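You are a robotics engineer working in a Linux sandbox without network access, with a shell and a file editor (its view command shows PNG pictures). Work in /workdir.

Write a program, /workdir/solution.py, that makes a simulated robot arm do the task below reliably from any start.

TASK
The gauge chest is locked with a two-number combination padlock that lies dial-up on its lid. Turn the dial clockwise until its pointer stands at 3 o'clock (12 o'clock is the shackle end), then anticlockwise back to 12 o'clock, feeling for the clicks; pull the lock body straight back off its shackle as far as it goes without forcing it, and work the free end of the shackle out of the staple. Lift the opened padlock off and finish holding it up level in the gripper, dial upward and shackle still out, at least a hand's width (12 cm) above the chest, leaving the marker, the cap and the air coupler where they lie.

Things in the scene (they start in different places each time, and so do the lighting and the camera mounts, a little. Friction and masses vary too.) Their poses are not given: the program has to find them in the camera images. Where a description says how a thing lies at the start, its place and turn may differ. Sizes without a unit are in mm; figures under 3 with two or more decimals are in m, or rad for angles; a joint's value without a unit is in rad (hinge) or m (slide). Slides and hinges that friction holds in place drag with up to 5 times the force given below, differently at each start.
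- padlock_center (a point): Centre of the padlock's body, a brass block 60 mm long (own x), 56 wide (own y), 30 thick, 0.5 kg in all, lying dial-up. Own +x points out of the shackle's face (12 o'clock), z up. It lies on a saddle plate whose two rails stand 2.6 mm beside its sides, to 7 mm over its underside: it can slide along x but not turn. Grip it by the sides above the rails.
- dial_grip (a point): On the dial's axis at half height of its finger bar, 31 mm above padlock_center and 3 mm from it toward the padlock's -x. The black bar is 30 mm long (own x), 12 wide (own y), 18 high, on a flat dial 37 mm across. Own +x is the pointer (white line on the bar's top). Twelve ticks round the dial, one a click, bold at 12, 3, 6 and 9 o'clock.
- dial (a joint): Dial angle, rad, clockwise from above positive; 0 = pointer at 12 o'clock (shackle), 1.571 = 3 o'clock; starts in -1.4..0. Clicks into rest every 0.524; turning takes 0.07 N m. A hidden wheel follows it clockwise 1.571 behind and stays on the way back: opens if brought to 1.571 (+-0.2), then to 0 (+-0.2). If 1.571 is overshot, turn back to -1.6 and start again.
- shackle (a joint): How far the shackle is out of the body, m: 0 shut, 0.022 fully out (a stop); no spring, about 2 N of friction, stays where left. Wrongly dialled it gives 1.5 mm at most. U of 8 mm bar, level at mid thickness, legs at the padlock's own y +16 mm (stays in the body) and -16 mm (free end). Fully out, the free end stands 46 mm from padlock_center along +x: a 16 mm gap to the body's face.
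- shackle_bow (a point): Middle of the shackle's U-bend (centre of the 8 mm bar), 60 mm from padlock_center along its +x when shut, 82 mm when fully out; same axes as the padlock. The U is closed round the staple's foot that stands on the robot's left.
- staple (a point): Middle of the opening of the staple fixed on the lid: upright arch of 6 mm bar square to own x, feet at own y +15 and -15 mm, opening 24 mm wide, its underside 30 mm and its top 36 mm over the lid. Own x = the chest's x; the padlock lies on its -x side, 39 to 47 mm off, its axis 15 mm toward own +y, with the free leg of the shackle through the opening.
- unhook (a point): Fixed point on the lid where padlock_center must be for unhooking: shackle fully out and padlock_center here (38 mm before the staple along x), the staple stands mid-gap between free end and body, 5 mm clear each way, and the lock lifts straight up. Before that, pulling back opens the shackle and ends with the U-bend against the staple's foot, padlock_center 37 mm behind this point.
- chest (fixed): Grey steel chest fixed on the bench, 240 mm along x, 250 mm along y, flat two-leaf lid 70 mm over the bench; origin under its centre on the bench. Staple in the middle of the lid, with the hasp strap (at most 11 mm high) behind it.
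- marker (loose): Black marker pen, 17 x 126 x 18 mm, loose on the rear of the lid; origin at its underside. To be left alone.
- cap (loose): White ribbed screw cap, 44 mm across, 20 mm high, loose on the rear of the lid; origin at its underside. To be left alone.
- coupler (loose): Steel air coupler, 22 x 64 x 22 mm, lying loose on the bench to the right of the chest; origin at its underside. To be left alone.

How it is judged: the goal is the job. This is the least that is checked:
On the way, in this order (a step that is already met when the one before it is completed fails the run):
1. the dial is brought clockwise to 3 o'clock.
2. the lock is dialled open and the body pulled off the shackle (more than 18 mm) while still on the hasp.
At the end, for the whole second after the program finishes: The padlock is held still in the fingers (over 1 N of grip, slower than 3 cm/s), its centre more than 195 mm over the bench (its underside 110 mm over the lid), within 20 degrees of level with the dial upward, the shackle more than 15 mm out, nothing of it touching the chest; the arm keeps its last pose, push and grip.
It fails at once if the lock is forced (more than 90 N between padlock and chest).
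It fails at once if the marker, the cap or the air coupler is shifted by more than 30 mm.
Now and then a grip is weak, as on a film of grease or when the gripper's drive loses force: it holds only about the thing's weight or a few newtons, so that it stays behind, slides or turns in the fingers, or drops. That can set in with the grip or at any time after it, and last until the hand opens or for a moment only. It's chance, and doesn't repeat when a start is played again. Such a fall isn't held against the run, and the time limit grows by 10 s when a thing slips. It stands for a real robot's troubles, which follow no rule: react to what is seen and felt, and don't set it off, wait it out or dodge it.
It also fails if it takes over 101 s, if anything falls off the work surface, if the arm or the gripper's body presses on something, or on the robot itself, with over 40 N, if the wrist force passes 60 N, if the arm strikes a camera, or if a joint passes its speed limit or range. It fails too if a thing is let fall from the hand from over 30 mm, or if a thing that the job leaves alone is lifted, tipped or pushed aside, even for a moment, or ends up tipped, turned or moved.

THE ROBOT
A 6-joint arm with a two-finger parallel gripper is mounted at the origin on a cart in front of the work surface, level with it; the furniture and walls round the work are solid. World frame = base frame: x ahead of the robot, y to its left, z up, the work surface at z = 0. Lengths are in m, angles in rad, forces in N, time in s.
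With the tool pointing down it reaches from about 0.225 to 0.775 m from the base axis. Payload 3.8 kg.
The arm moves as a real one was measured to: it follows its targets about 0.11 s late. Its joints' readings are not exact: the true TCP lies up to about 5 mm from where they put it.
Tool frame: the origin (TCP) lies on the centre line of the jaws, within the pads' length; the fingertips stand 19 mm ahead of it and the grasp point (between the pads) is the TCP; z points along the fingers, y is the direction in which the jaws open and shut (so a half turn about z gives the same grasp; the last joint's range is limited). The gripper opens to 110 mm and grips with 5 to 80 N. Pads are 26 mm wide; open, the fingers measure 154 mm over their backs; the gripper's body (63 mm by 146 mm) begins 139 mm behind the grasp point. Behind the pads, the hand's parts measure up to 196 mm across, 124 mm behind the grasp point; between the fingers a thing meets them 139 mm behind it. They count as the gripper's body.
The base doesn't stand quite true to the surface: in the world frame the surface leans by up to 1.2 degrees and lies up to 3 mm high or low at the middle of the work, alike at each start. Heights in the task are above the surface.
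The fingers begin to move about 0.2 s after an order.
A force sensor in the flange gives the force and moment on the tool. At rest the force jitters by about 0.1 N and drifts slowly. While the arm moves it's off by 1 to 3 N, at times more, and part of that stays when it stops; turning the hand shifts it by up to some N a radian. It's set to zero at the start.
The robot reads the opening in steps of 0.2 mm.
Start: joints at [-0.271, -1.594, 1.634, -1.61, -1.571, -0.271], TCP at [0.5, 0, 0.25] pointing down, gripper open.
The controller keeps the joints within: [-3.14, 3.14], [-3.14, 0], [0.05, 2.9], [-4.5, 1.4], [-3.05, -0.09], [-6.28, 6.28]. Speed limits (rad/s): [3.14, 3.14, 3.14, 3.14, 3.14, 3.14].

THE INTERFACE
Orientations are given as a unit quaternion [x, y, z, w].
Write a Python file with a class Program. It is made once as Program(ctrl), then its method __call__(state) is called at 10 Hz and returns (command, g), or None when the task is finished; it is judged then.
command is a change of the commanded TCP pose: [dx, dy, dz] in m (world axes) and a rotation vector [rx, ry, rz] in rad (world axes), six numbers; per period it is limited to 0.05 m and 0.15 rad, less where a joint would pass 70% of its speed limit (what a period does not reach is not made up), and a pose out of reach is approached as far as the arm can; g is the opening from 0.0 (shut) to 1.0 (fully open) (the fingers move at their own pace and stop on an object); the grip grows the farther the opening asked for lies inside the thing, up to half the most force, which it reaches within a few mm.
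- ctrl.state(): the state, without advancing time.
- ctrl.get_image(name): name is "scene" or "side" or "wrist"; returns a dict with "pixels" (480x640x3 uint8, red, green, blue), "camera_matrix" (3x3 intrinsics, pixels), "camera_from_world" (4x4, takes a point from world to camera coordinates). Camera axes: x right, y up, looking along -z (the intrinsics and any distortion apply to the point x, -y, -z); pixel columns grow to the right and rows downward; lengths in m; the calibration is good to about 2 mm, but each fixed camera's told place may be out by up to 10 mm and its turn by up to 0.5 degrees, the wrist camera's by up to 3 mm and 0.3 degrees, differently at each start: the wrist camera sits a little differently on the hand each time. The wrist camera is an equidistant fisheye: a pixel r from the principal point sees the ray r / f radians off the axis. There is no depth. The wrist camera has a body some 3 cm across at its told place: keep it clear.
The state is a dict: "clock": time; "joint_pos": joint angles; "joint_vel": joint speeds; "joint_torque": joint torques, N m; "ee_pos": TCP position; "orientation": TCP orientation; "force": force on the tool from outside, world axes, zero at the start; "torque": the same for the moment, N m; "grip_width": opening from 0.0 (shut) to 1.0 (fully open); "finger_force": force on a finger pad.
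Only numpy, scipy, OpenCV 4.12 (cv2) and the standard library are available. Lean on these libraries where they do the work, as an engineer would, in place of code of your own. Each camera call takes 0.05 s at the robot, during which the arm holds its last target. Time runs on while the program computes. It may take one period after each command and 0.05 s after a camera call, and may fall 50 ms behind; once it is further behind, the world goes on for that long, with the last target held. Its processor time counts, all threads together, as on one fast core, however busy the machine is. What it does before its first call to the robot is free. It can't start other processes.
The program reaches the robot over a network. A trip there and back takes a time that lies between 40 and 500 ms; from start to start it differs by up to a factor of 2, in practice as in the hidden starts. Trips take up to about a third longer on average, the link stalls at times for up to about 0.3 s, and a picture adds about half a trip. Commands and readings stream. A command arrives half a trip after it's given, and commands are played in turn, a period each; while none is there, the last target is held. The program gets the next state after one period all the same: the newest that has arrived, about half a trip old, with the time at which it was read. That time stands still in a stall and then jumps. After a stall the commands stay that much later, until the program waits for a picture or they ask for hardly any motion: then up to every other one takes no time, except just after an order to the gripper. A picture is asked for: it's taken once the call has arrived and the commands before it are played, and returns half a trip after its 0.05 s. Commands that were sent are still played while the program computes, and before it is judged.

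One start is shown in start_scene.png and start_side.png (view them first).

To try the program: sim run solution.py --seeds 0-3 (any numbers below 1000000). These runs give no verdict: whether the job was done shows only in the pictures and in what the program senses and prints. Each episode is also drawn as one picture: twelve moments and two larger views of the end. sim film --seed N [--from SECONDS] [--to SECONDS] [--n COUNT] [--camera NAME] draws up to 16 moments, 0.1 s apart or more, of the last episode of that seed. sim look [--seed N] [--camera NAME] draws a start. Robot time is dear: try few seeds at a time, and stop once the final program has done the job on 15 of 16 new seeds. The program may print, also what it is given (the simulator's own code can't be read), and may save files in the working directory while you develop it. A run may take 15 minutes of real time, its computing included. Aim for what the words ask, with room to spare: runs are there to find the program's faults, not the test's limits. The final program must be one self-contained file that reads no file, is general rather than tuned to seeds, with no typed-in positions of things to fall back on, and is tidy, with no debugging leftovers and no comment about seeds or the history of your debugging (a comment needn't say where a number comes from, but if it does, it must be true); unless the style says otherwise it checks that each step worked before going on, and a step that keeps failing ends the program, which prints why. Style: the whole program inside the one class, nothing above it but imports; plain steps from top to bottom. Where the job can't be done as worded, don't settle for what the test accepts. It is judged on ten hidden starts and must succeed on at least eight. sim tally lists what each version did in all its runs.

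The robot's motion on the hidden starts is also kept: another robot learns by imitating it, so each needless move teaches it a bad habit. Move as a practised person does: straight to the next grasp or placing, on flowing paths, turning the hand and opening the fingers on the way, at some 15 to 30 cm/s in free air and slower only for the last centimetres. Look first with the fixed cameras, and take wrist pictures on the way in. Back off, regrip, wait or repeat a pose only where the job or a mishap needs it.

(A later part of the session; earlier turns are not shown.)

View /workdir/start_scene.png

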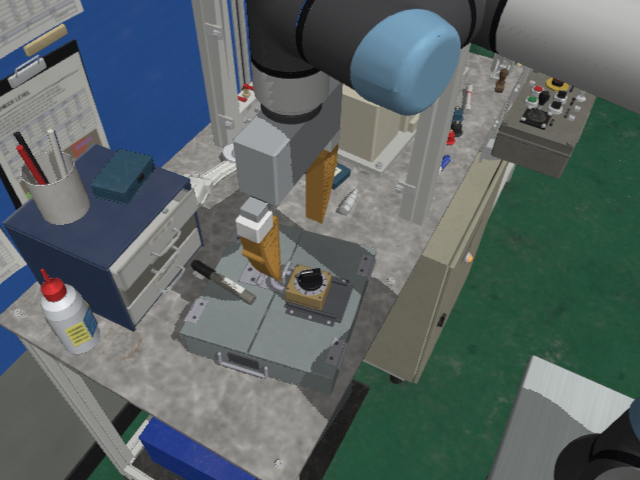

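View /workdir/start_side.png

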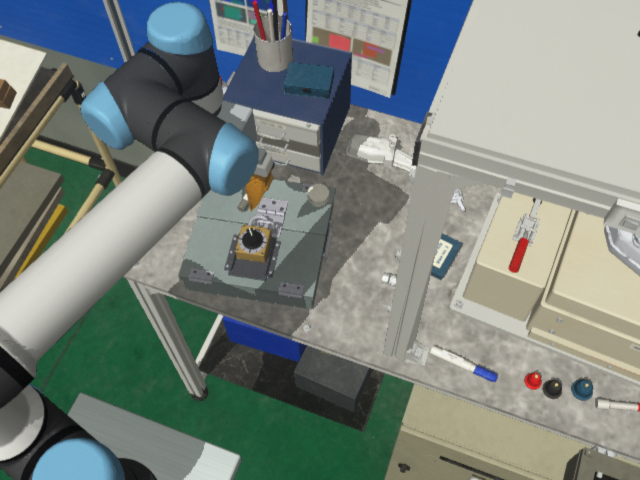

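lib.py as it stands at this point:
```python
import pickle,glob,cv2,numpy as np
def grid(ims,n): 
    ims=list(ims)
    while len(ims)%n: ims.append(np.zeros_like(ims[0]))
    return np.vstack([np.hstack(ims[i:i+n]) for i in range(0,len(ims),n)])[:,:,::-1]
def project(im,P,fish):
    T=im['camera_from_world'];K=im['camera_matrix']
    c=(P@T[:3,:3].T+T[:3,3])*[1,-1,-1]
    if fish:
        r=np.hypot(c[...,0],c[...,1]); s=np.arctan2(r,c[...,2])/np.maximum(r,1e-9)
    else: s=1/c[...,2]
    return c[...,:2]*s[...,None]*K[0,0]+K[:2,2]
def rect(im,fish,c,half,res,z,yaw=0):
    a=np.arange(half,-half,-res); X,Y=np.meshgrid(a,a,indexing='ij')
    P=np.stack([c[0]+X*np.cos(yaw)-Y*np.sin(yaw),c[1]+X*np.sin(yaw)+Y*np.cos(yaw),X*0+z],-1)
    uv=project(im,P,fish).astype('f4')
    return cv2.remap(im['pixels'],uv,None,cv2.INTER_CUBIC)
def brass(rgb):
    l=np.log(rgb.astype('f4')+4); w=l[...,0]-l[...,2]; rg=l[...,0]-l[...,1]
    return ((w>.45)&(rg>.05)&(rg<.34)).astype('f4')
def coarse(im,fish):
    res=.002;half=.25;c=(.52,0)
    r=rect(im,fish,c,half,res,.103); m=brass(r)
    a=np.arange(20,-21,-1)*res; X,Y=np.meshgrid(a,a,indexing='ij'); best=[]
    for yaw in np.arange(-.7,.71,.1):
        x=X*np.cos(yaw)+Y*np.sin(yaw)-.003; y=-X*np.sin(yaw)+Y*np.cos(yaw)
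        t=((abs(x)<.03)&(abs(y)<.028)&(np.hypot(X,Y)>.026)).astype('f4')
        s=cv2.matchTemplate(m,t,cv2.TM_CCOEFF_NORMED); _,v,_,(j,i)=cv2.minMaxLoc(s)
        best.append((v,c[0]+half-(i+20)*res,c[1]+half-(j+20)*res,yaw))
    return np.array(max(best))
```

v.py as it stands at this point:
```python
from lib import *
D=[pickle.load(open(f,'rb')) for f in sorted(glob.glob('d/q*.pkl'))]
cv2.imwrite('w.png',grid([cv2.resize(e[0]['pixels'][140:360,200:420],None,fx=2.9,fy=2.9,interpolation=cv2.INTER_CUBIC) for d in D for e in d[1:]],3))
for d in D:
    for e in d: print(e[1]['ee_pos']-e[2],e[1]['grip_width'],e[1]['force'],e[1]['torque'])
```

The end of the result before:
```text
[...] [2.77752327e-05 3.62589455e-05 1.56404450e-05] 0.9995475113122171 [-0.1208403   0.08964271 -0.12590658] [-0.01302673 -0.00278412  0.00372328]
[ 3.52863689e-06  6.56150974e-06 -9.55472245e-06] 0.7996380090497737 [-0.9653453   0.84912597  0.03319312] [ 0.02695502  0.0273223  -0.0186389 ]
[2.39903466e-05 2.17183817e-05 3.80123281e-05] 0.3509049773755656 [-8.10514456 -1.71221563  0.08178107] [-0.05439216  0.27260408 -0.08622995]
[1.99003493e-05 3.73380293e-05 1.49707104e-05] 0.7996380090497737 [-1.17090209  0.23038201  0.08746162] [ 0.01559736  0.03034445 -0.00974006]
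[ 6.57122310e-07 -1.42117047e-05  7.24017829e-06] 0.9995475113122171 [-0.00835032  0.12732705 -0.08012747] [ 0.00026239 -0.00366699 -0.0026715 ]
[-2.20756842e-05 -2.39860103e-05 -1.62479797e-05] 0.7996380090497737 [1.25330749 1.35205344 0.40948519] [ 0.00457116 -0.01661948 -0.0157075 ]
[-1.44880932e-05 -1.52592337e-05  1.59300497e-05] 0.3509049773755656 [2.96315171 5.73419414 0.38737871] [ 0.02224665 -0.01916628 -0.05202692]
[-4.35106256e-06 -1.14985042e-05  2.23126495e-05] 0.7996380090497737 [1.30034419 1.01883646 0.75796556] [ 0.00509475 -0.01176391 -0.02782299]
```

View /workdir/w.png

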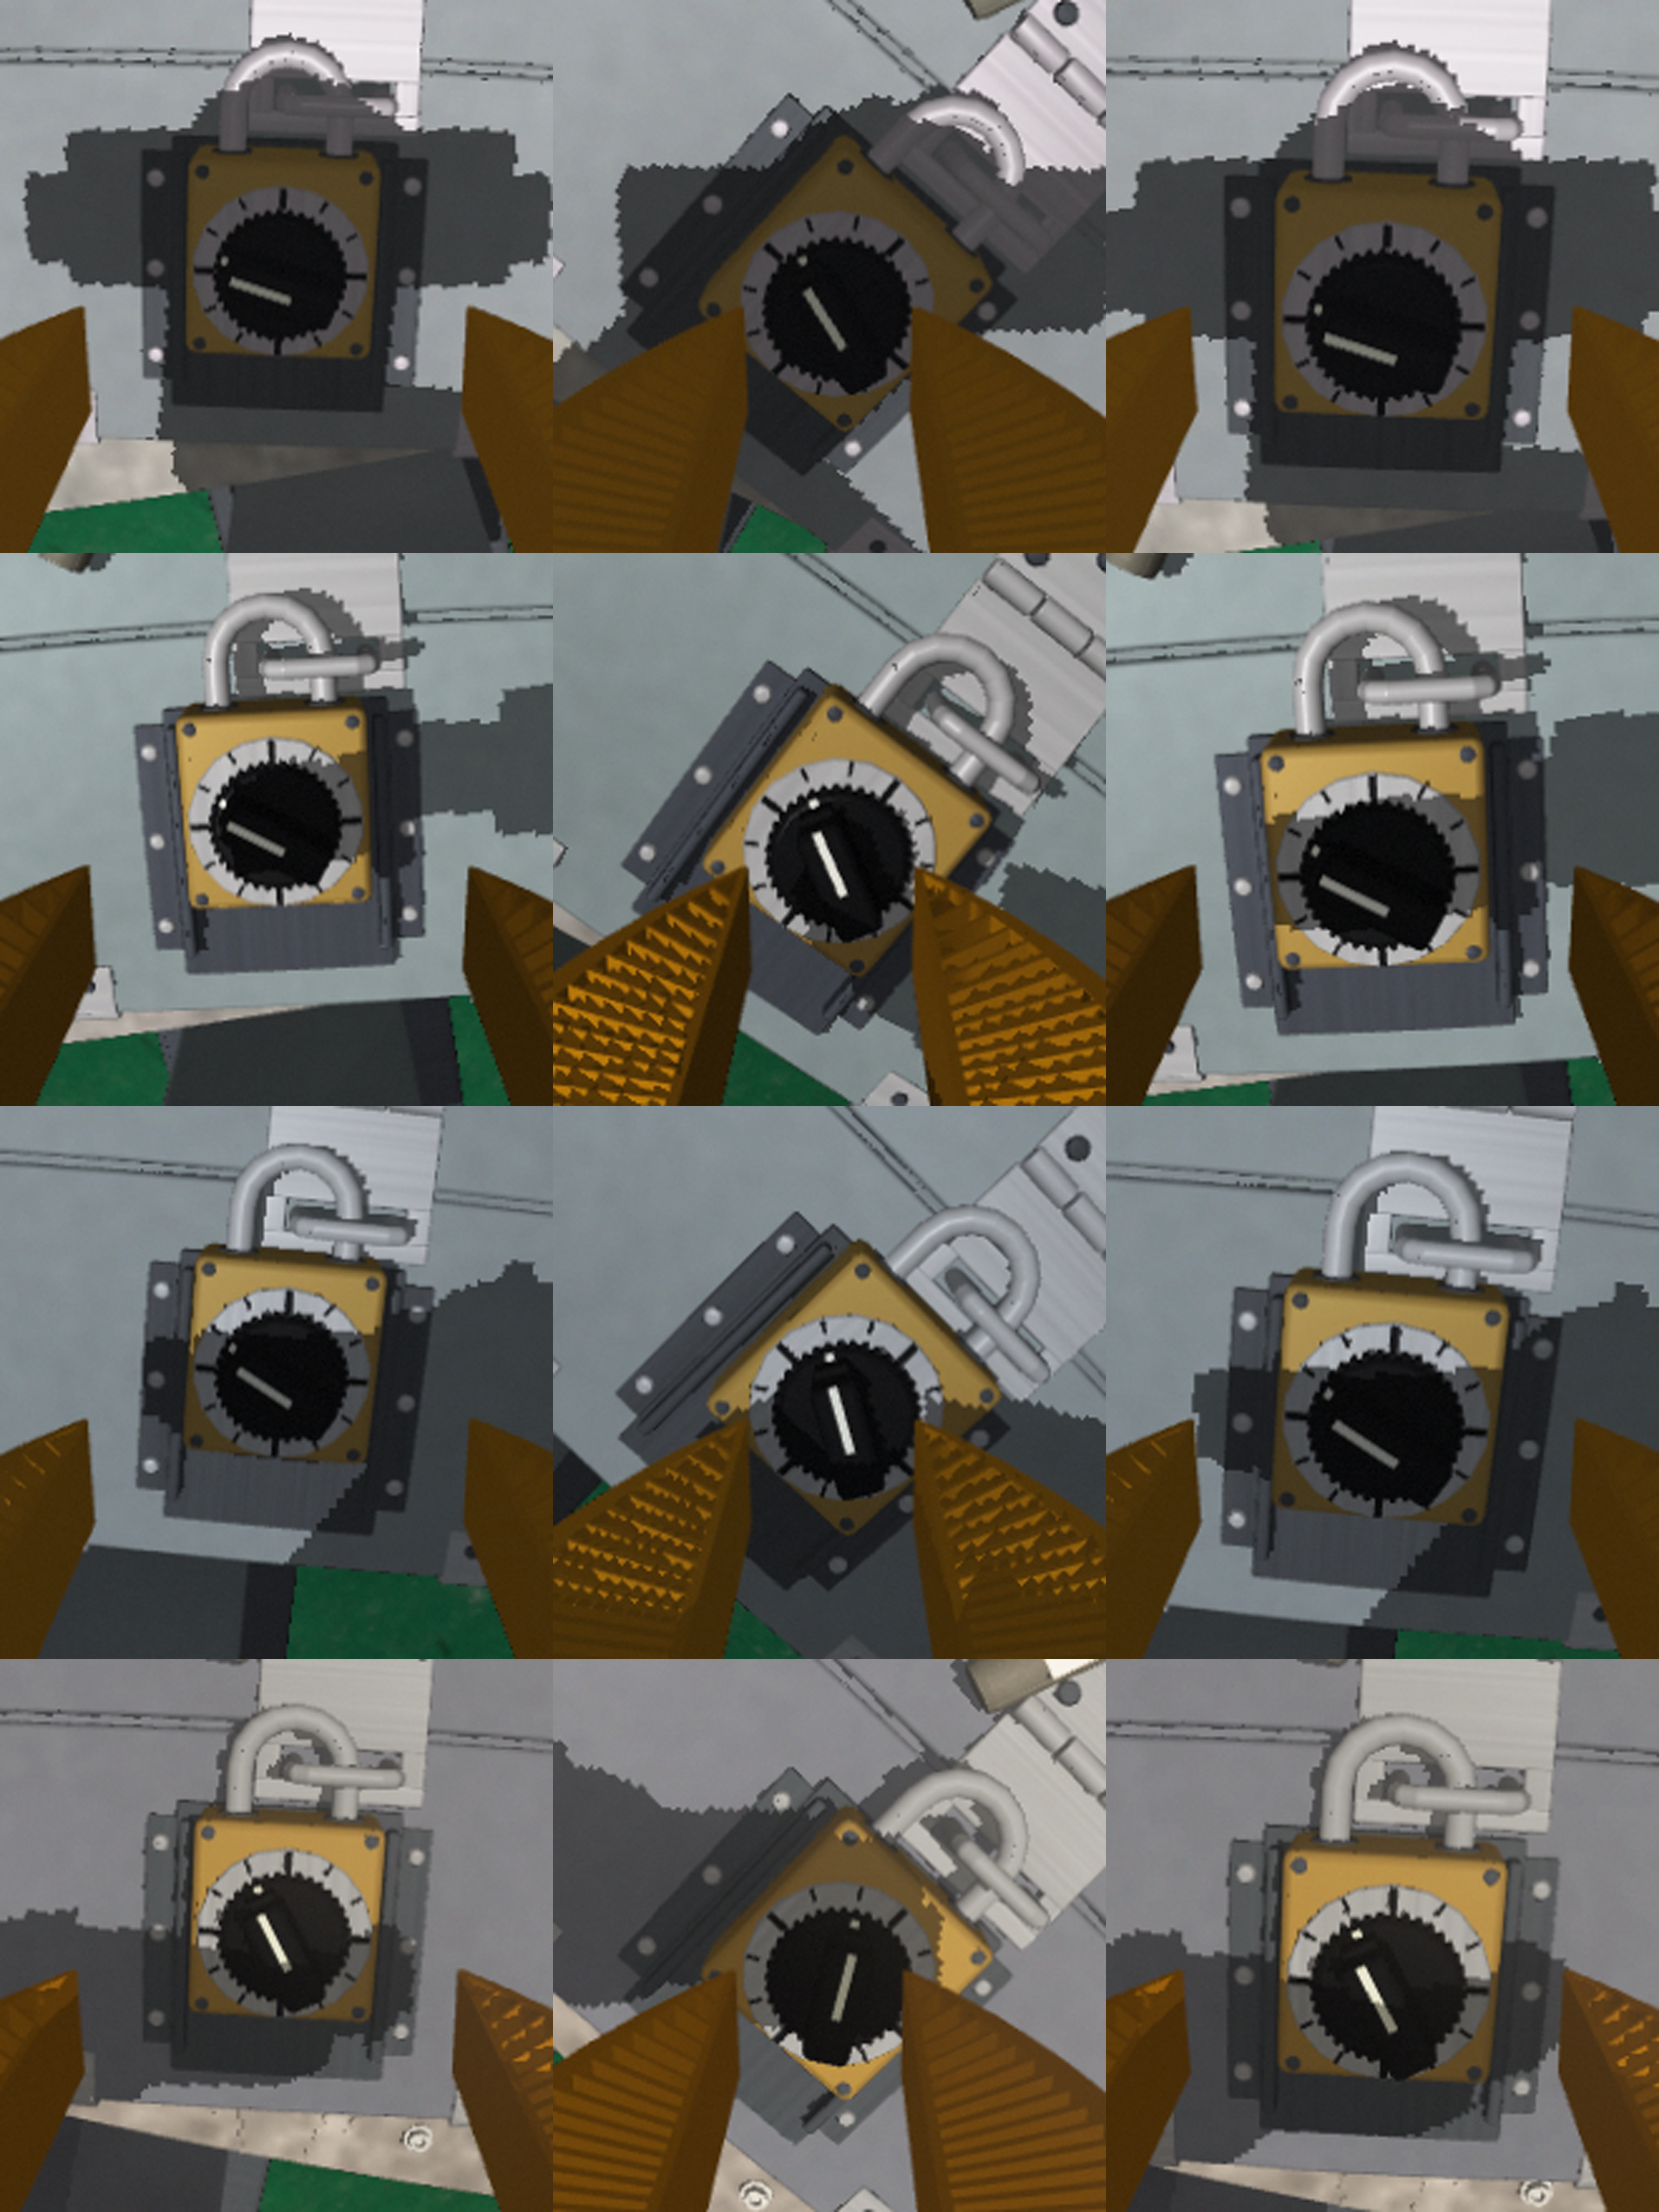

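```bash
cd /workdir; cat >> lib.py <<'E'
from scipy.spatial.transform import Rotation as R
def tool(st):
    T=np.eye(4);T[:3,:3]=R.from_quat(st['orientation']).as_matrix();T[:3,3]=st['ee_pos'];return T
def backp(im,uv,z,T=None):
    K=im['camera_matrix'];C=np.linalg.inv(im['camera_from_world'] if T is None else im['camera_from_world']@T)
    d=(np.array(uv,float)-K[:2,2])/K[0,0]; r=np.linalg.norm(d,axis=-1,keepdims=True)
    v=np.concatenate([d/r*np.sin(r),np.cos(r)],-1)*[1,-1,-1]@C[:3,:3].T
    return C[:3,3]+v*((z-C[2,3])/v[...,2:])
E
cat > v.py <<'E'
from lib import *
D=[pickle.load(open(f,'rb')) for f in sorted(glob.glob('d/p*.pkl'))]
ims=[]
for d in D:
    im=dict(d['wrist']); im['camera_from_world']=im['camera_from_world']@tool(d['st'])
    print(np.linalg.inv(im['camera_from_world'])[:3,3])
    for s in (1,-1):
        r=rect(im,True,(0,s*.055),.025,.0001,.019); r[250]=255; r[:,250]=255; r[120,::4]=255;r[380,::4]=255; ims.append(r)
cv2.imwrite('w.png',grid(ims,4))
Q=[pickle.load(open(f,'rb')) for f in sorted(glob.glob('d/q*.pkl'))]
ims=[]
for q in Q:
    for e in q[1:]:
        r=rect(e[0],True,q[1][2][:2],.075,.00025,.103,q[1][3]); r[::40,::3]=255; r[::3,::40]=255;ims.append(r)
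cv2.imwrite('s.png',grid(ims[3:],3))
E
python3 v.py
```

View /workdir/w.png

View /workdir/s.png

```text
[-0.08402559 -0.00498298 -0.20303794]
[-0.08404487 -0.00497083 -0.20304554]
[-0.0840266  -0.00499733 -0.20303673]
[-0.08403379 -0.00501142 -0.20305263]
[-0.08403363 -0.00500211 -0.20301379]
[-0.08403355 -0.0049936  -0.20305565]
```

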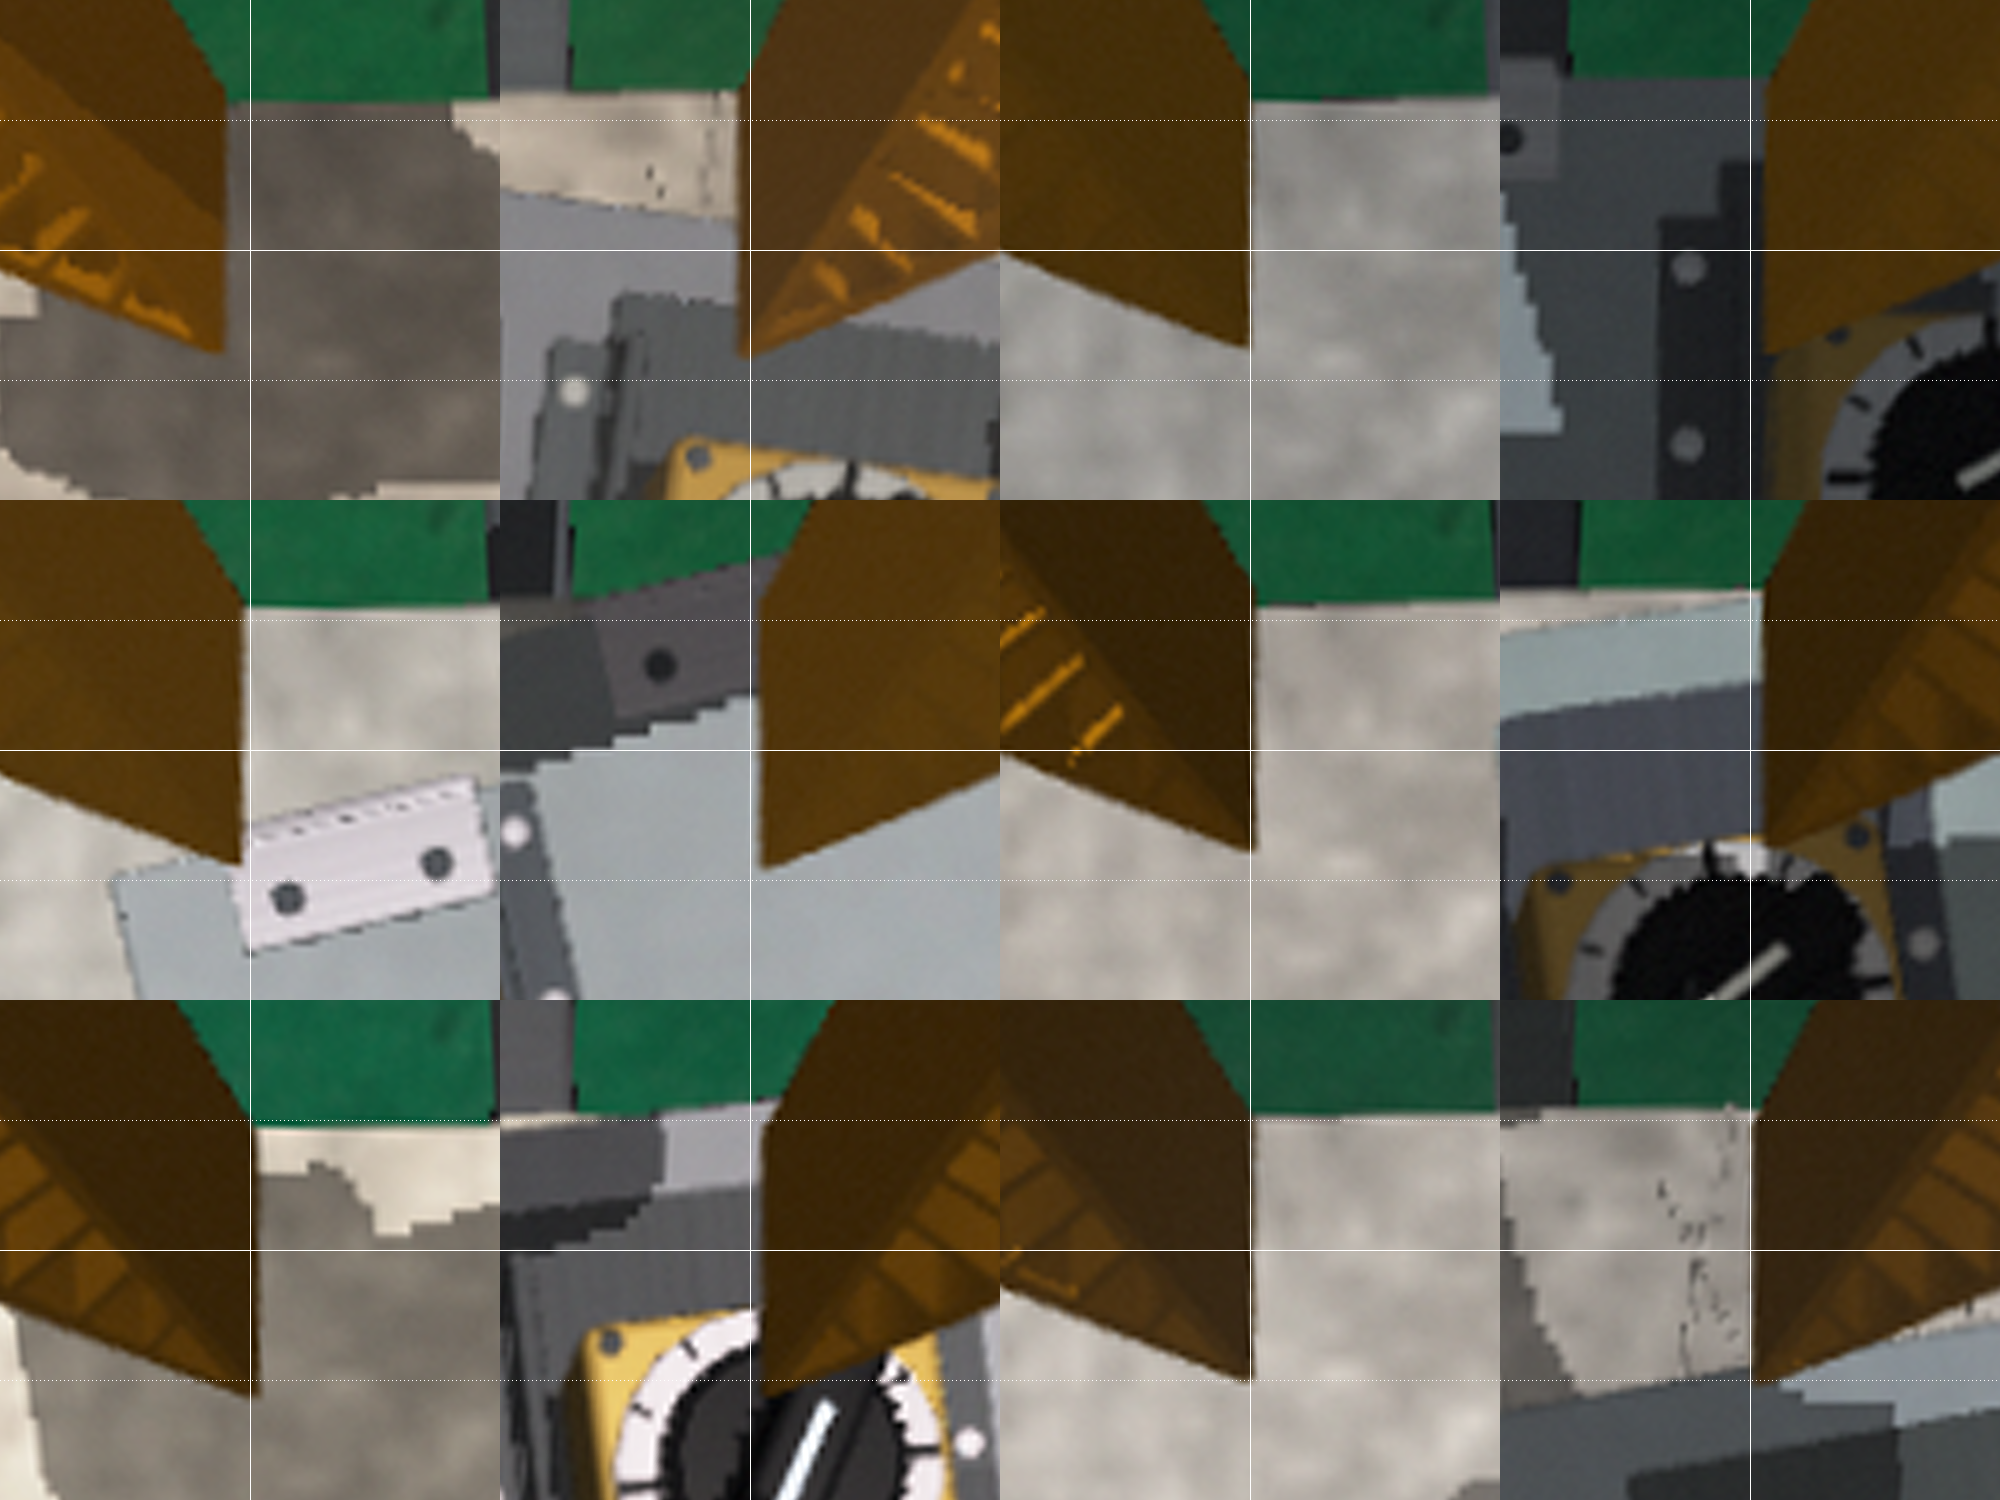

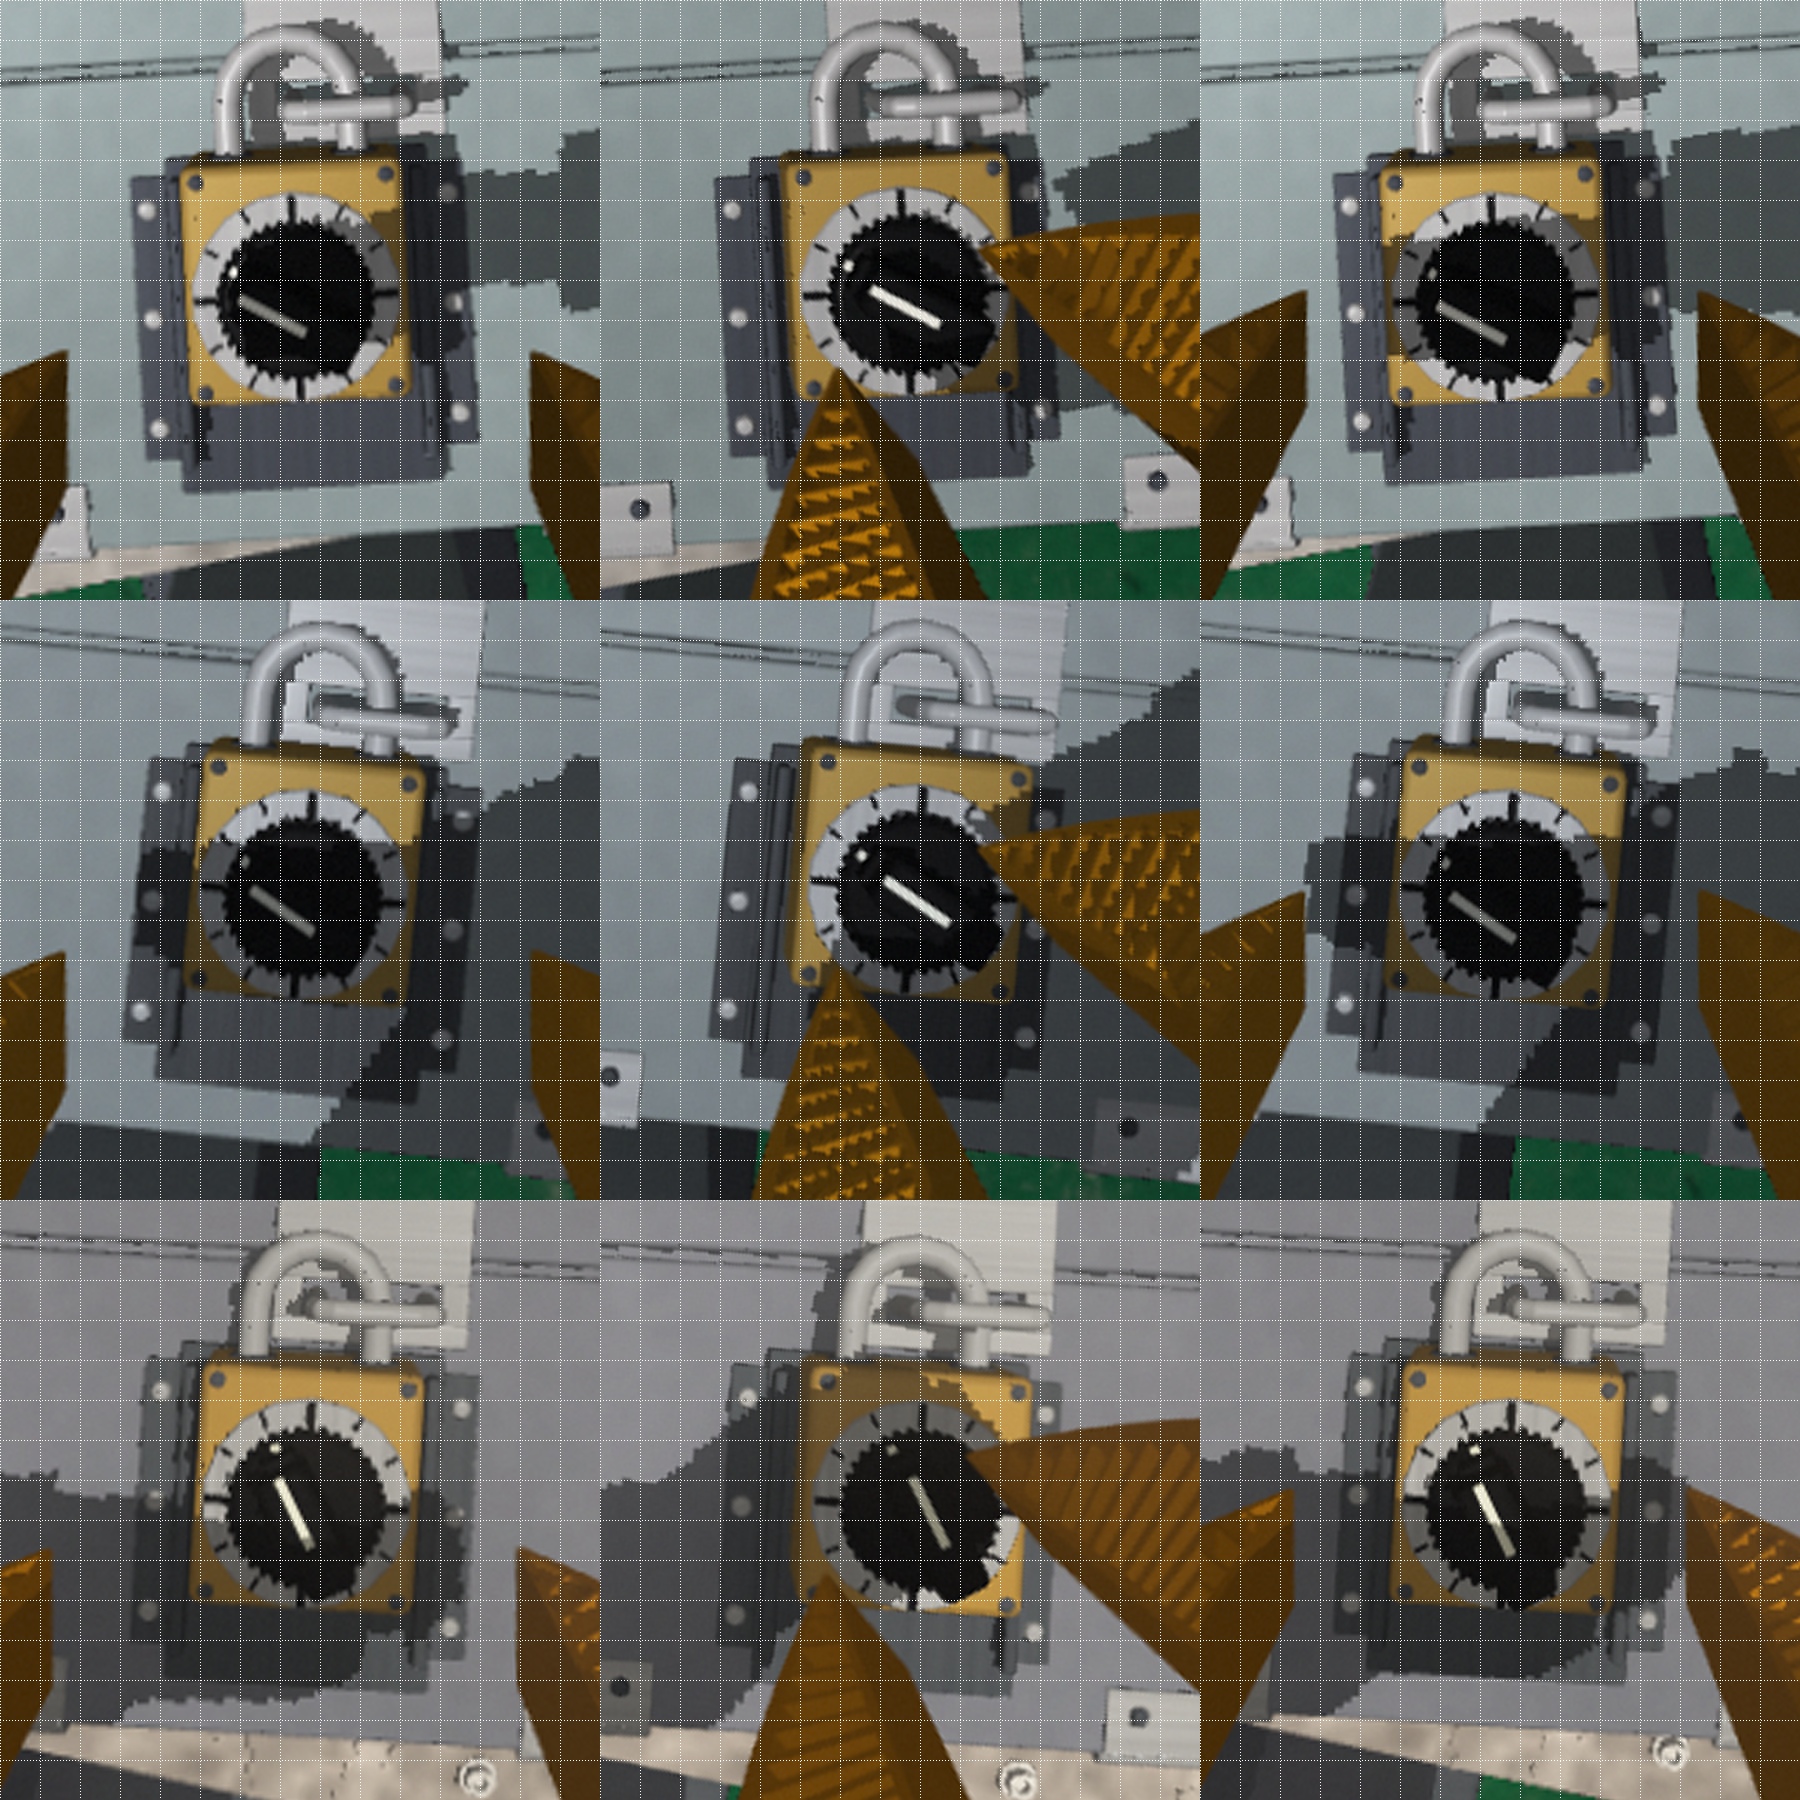

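```bash
cd /workdir; mkdir -p L; for s in $(seq 0 23); do f=$(sim look --seed $s --camera wrist | sed 's/picture: //'); cp $f L/w$s.png; done
cat > v.py <<'E'
from lib import *
d=pickle.load(open(sorted(glob.glob('d/p*.pkl'))[0],'rb'))
ims=[]
for s in range(24):
    im=dict(d['wrist']); im['pixels']=cv2.imread(f'L/w{s}.png')[:,:,::-1].copy()
    v,x,y,yaw=coarse(im,True); print(s,im['pixels'].shape,round(v,2),round(x,3),round(y,3),round(yaw,2))
    ims.append(rect(im,True,(x+.05*np.cos(yaw),y+.05*np.sin(yaw)),.11,.0007,.088,yaw))
cv2.imwrite('w.png',grid(ims,6))
E
python3 v.py
```

View /workdir/w.png

```text
0 (480, 640, 3) 0.63 0.488 -0.12 0.1
1 (480, 640, 3) 0.76 0.512 -0.094 0.2
2 (480, 640, 3) 0.75 0.492 -0.08 -0.2
3 (480, 640, 3) 0.8 0.502 -0.018 -0.2
4 (480, 640, 3) 0.76 0.532 -0.116 -0.2
5 (480, 640, 3) 0.68 0.488 -0.088 -0.1
6 (480, 640, 3) 0.73 0.504 -0.12 0.1
7 (480, 640, 3) 0.84 0.516 -0.046 -0.1
8 (480, 640, 3) 0.81 0.512 -0.056 -0.2
9 (480, 640, 3) 0.85 0.532 -0.022 -0.0
10 (480, 640, 3) 0.77 0.51 -0.074 0.1
11 (480, 640, 3) 0.74 0.528 -0.118 -0.1
12 (480, 640, 3) 0.76 0.504 0.058 -0.0
13 (480, 640, 3) 0.68 0.546 -0.15 0.1
14 (480, 640, 3) 0.77 0.496 -0.018 -0.0
15 (480, 640, 3) 0.79 0.502 -0.096 -0.3
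16 (480, 640, 3) 0.77 0.478 0.048 -0.0
17 (480, 640, 3) 0.75 0.494 -0.086 -0.0
18 (480, 640, 3) 0.79 0.492 -0.006 -0.1
19 (480, 640, 3) 0.74 0.514 -0.104 -0.0
20 (480, 640, 3) 0.69 0.51 -0.128 0.3
21 (480, 640, 3) 0.84 0.526 -0.014 -0.3
22 (480, 640, 3) 0.78 0.5 -0.088 0.2
23 (480, 640, 3) 0.74 0.488 -0.068 0.1
```

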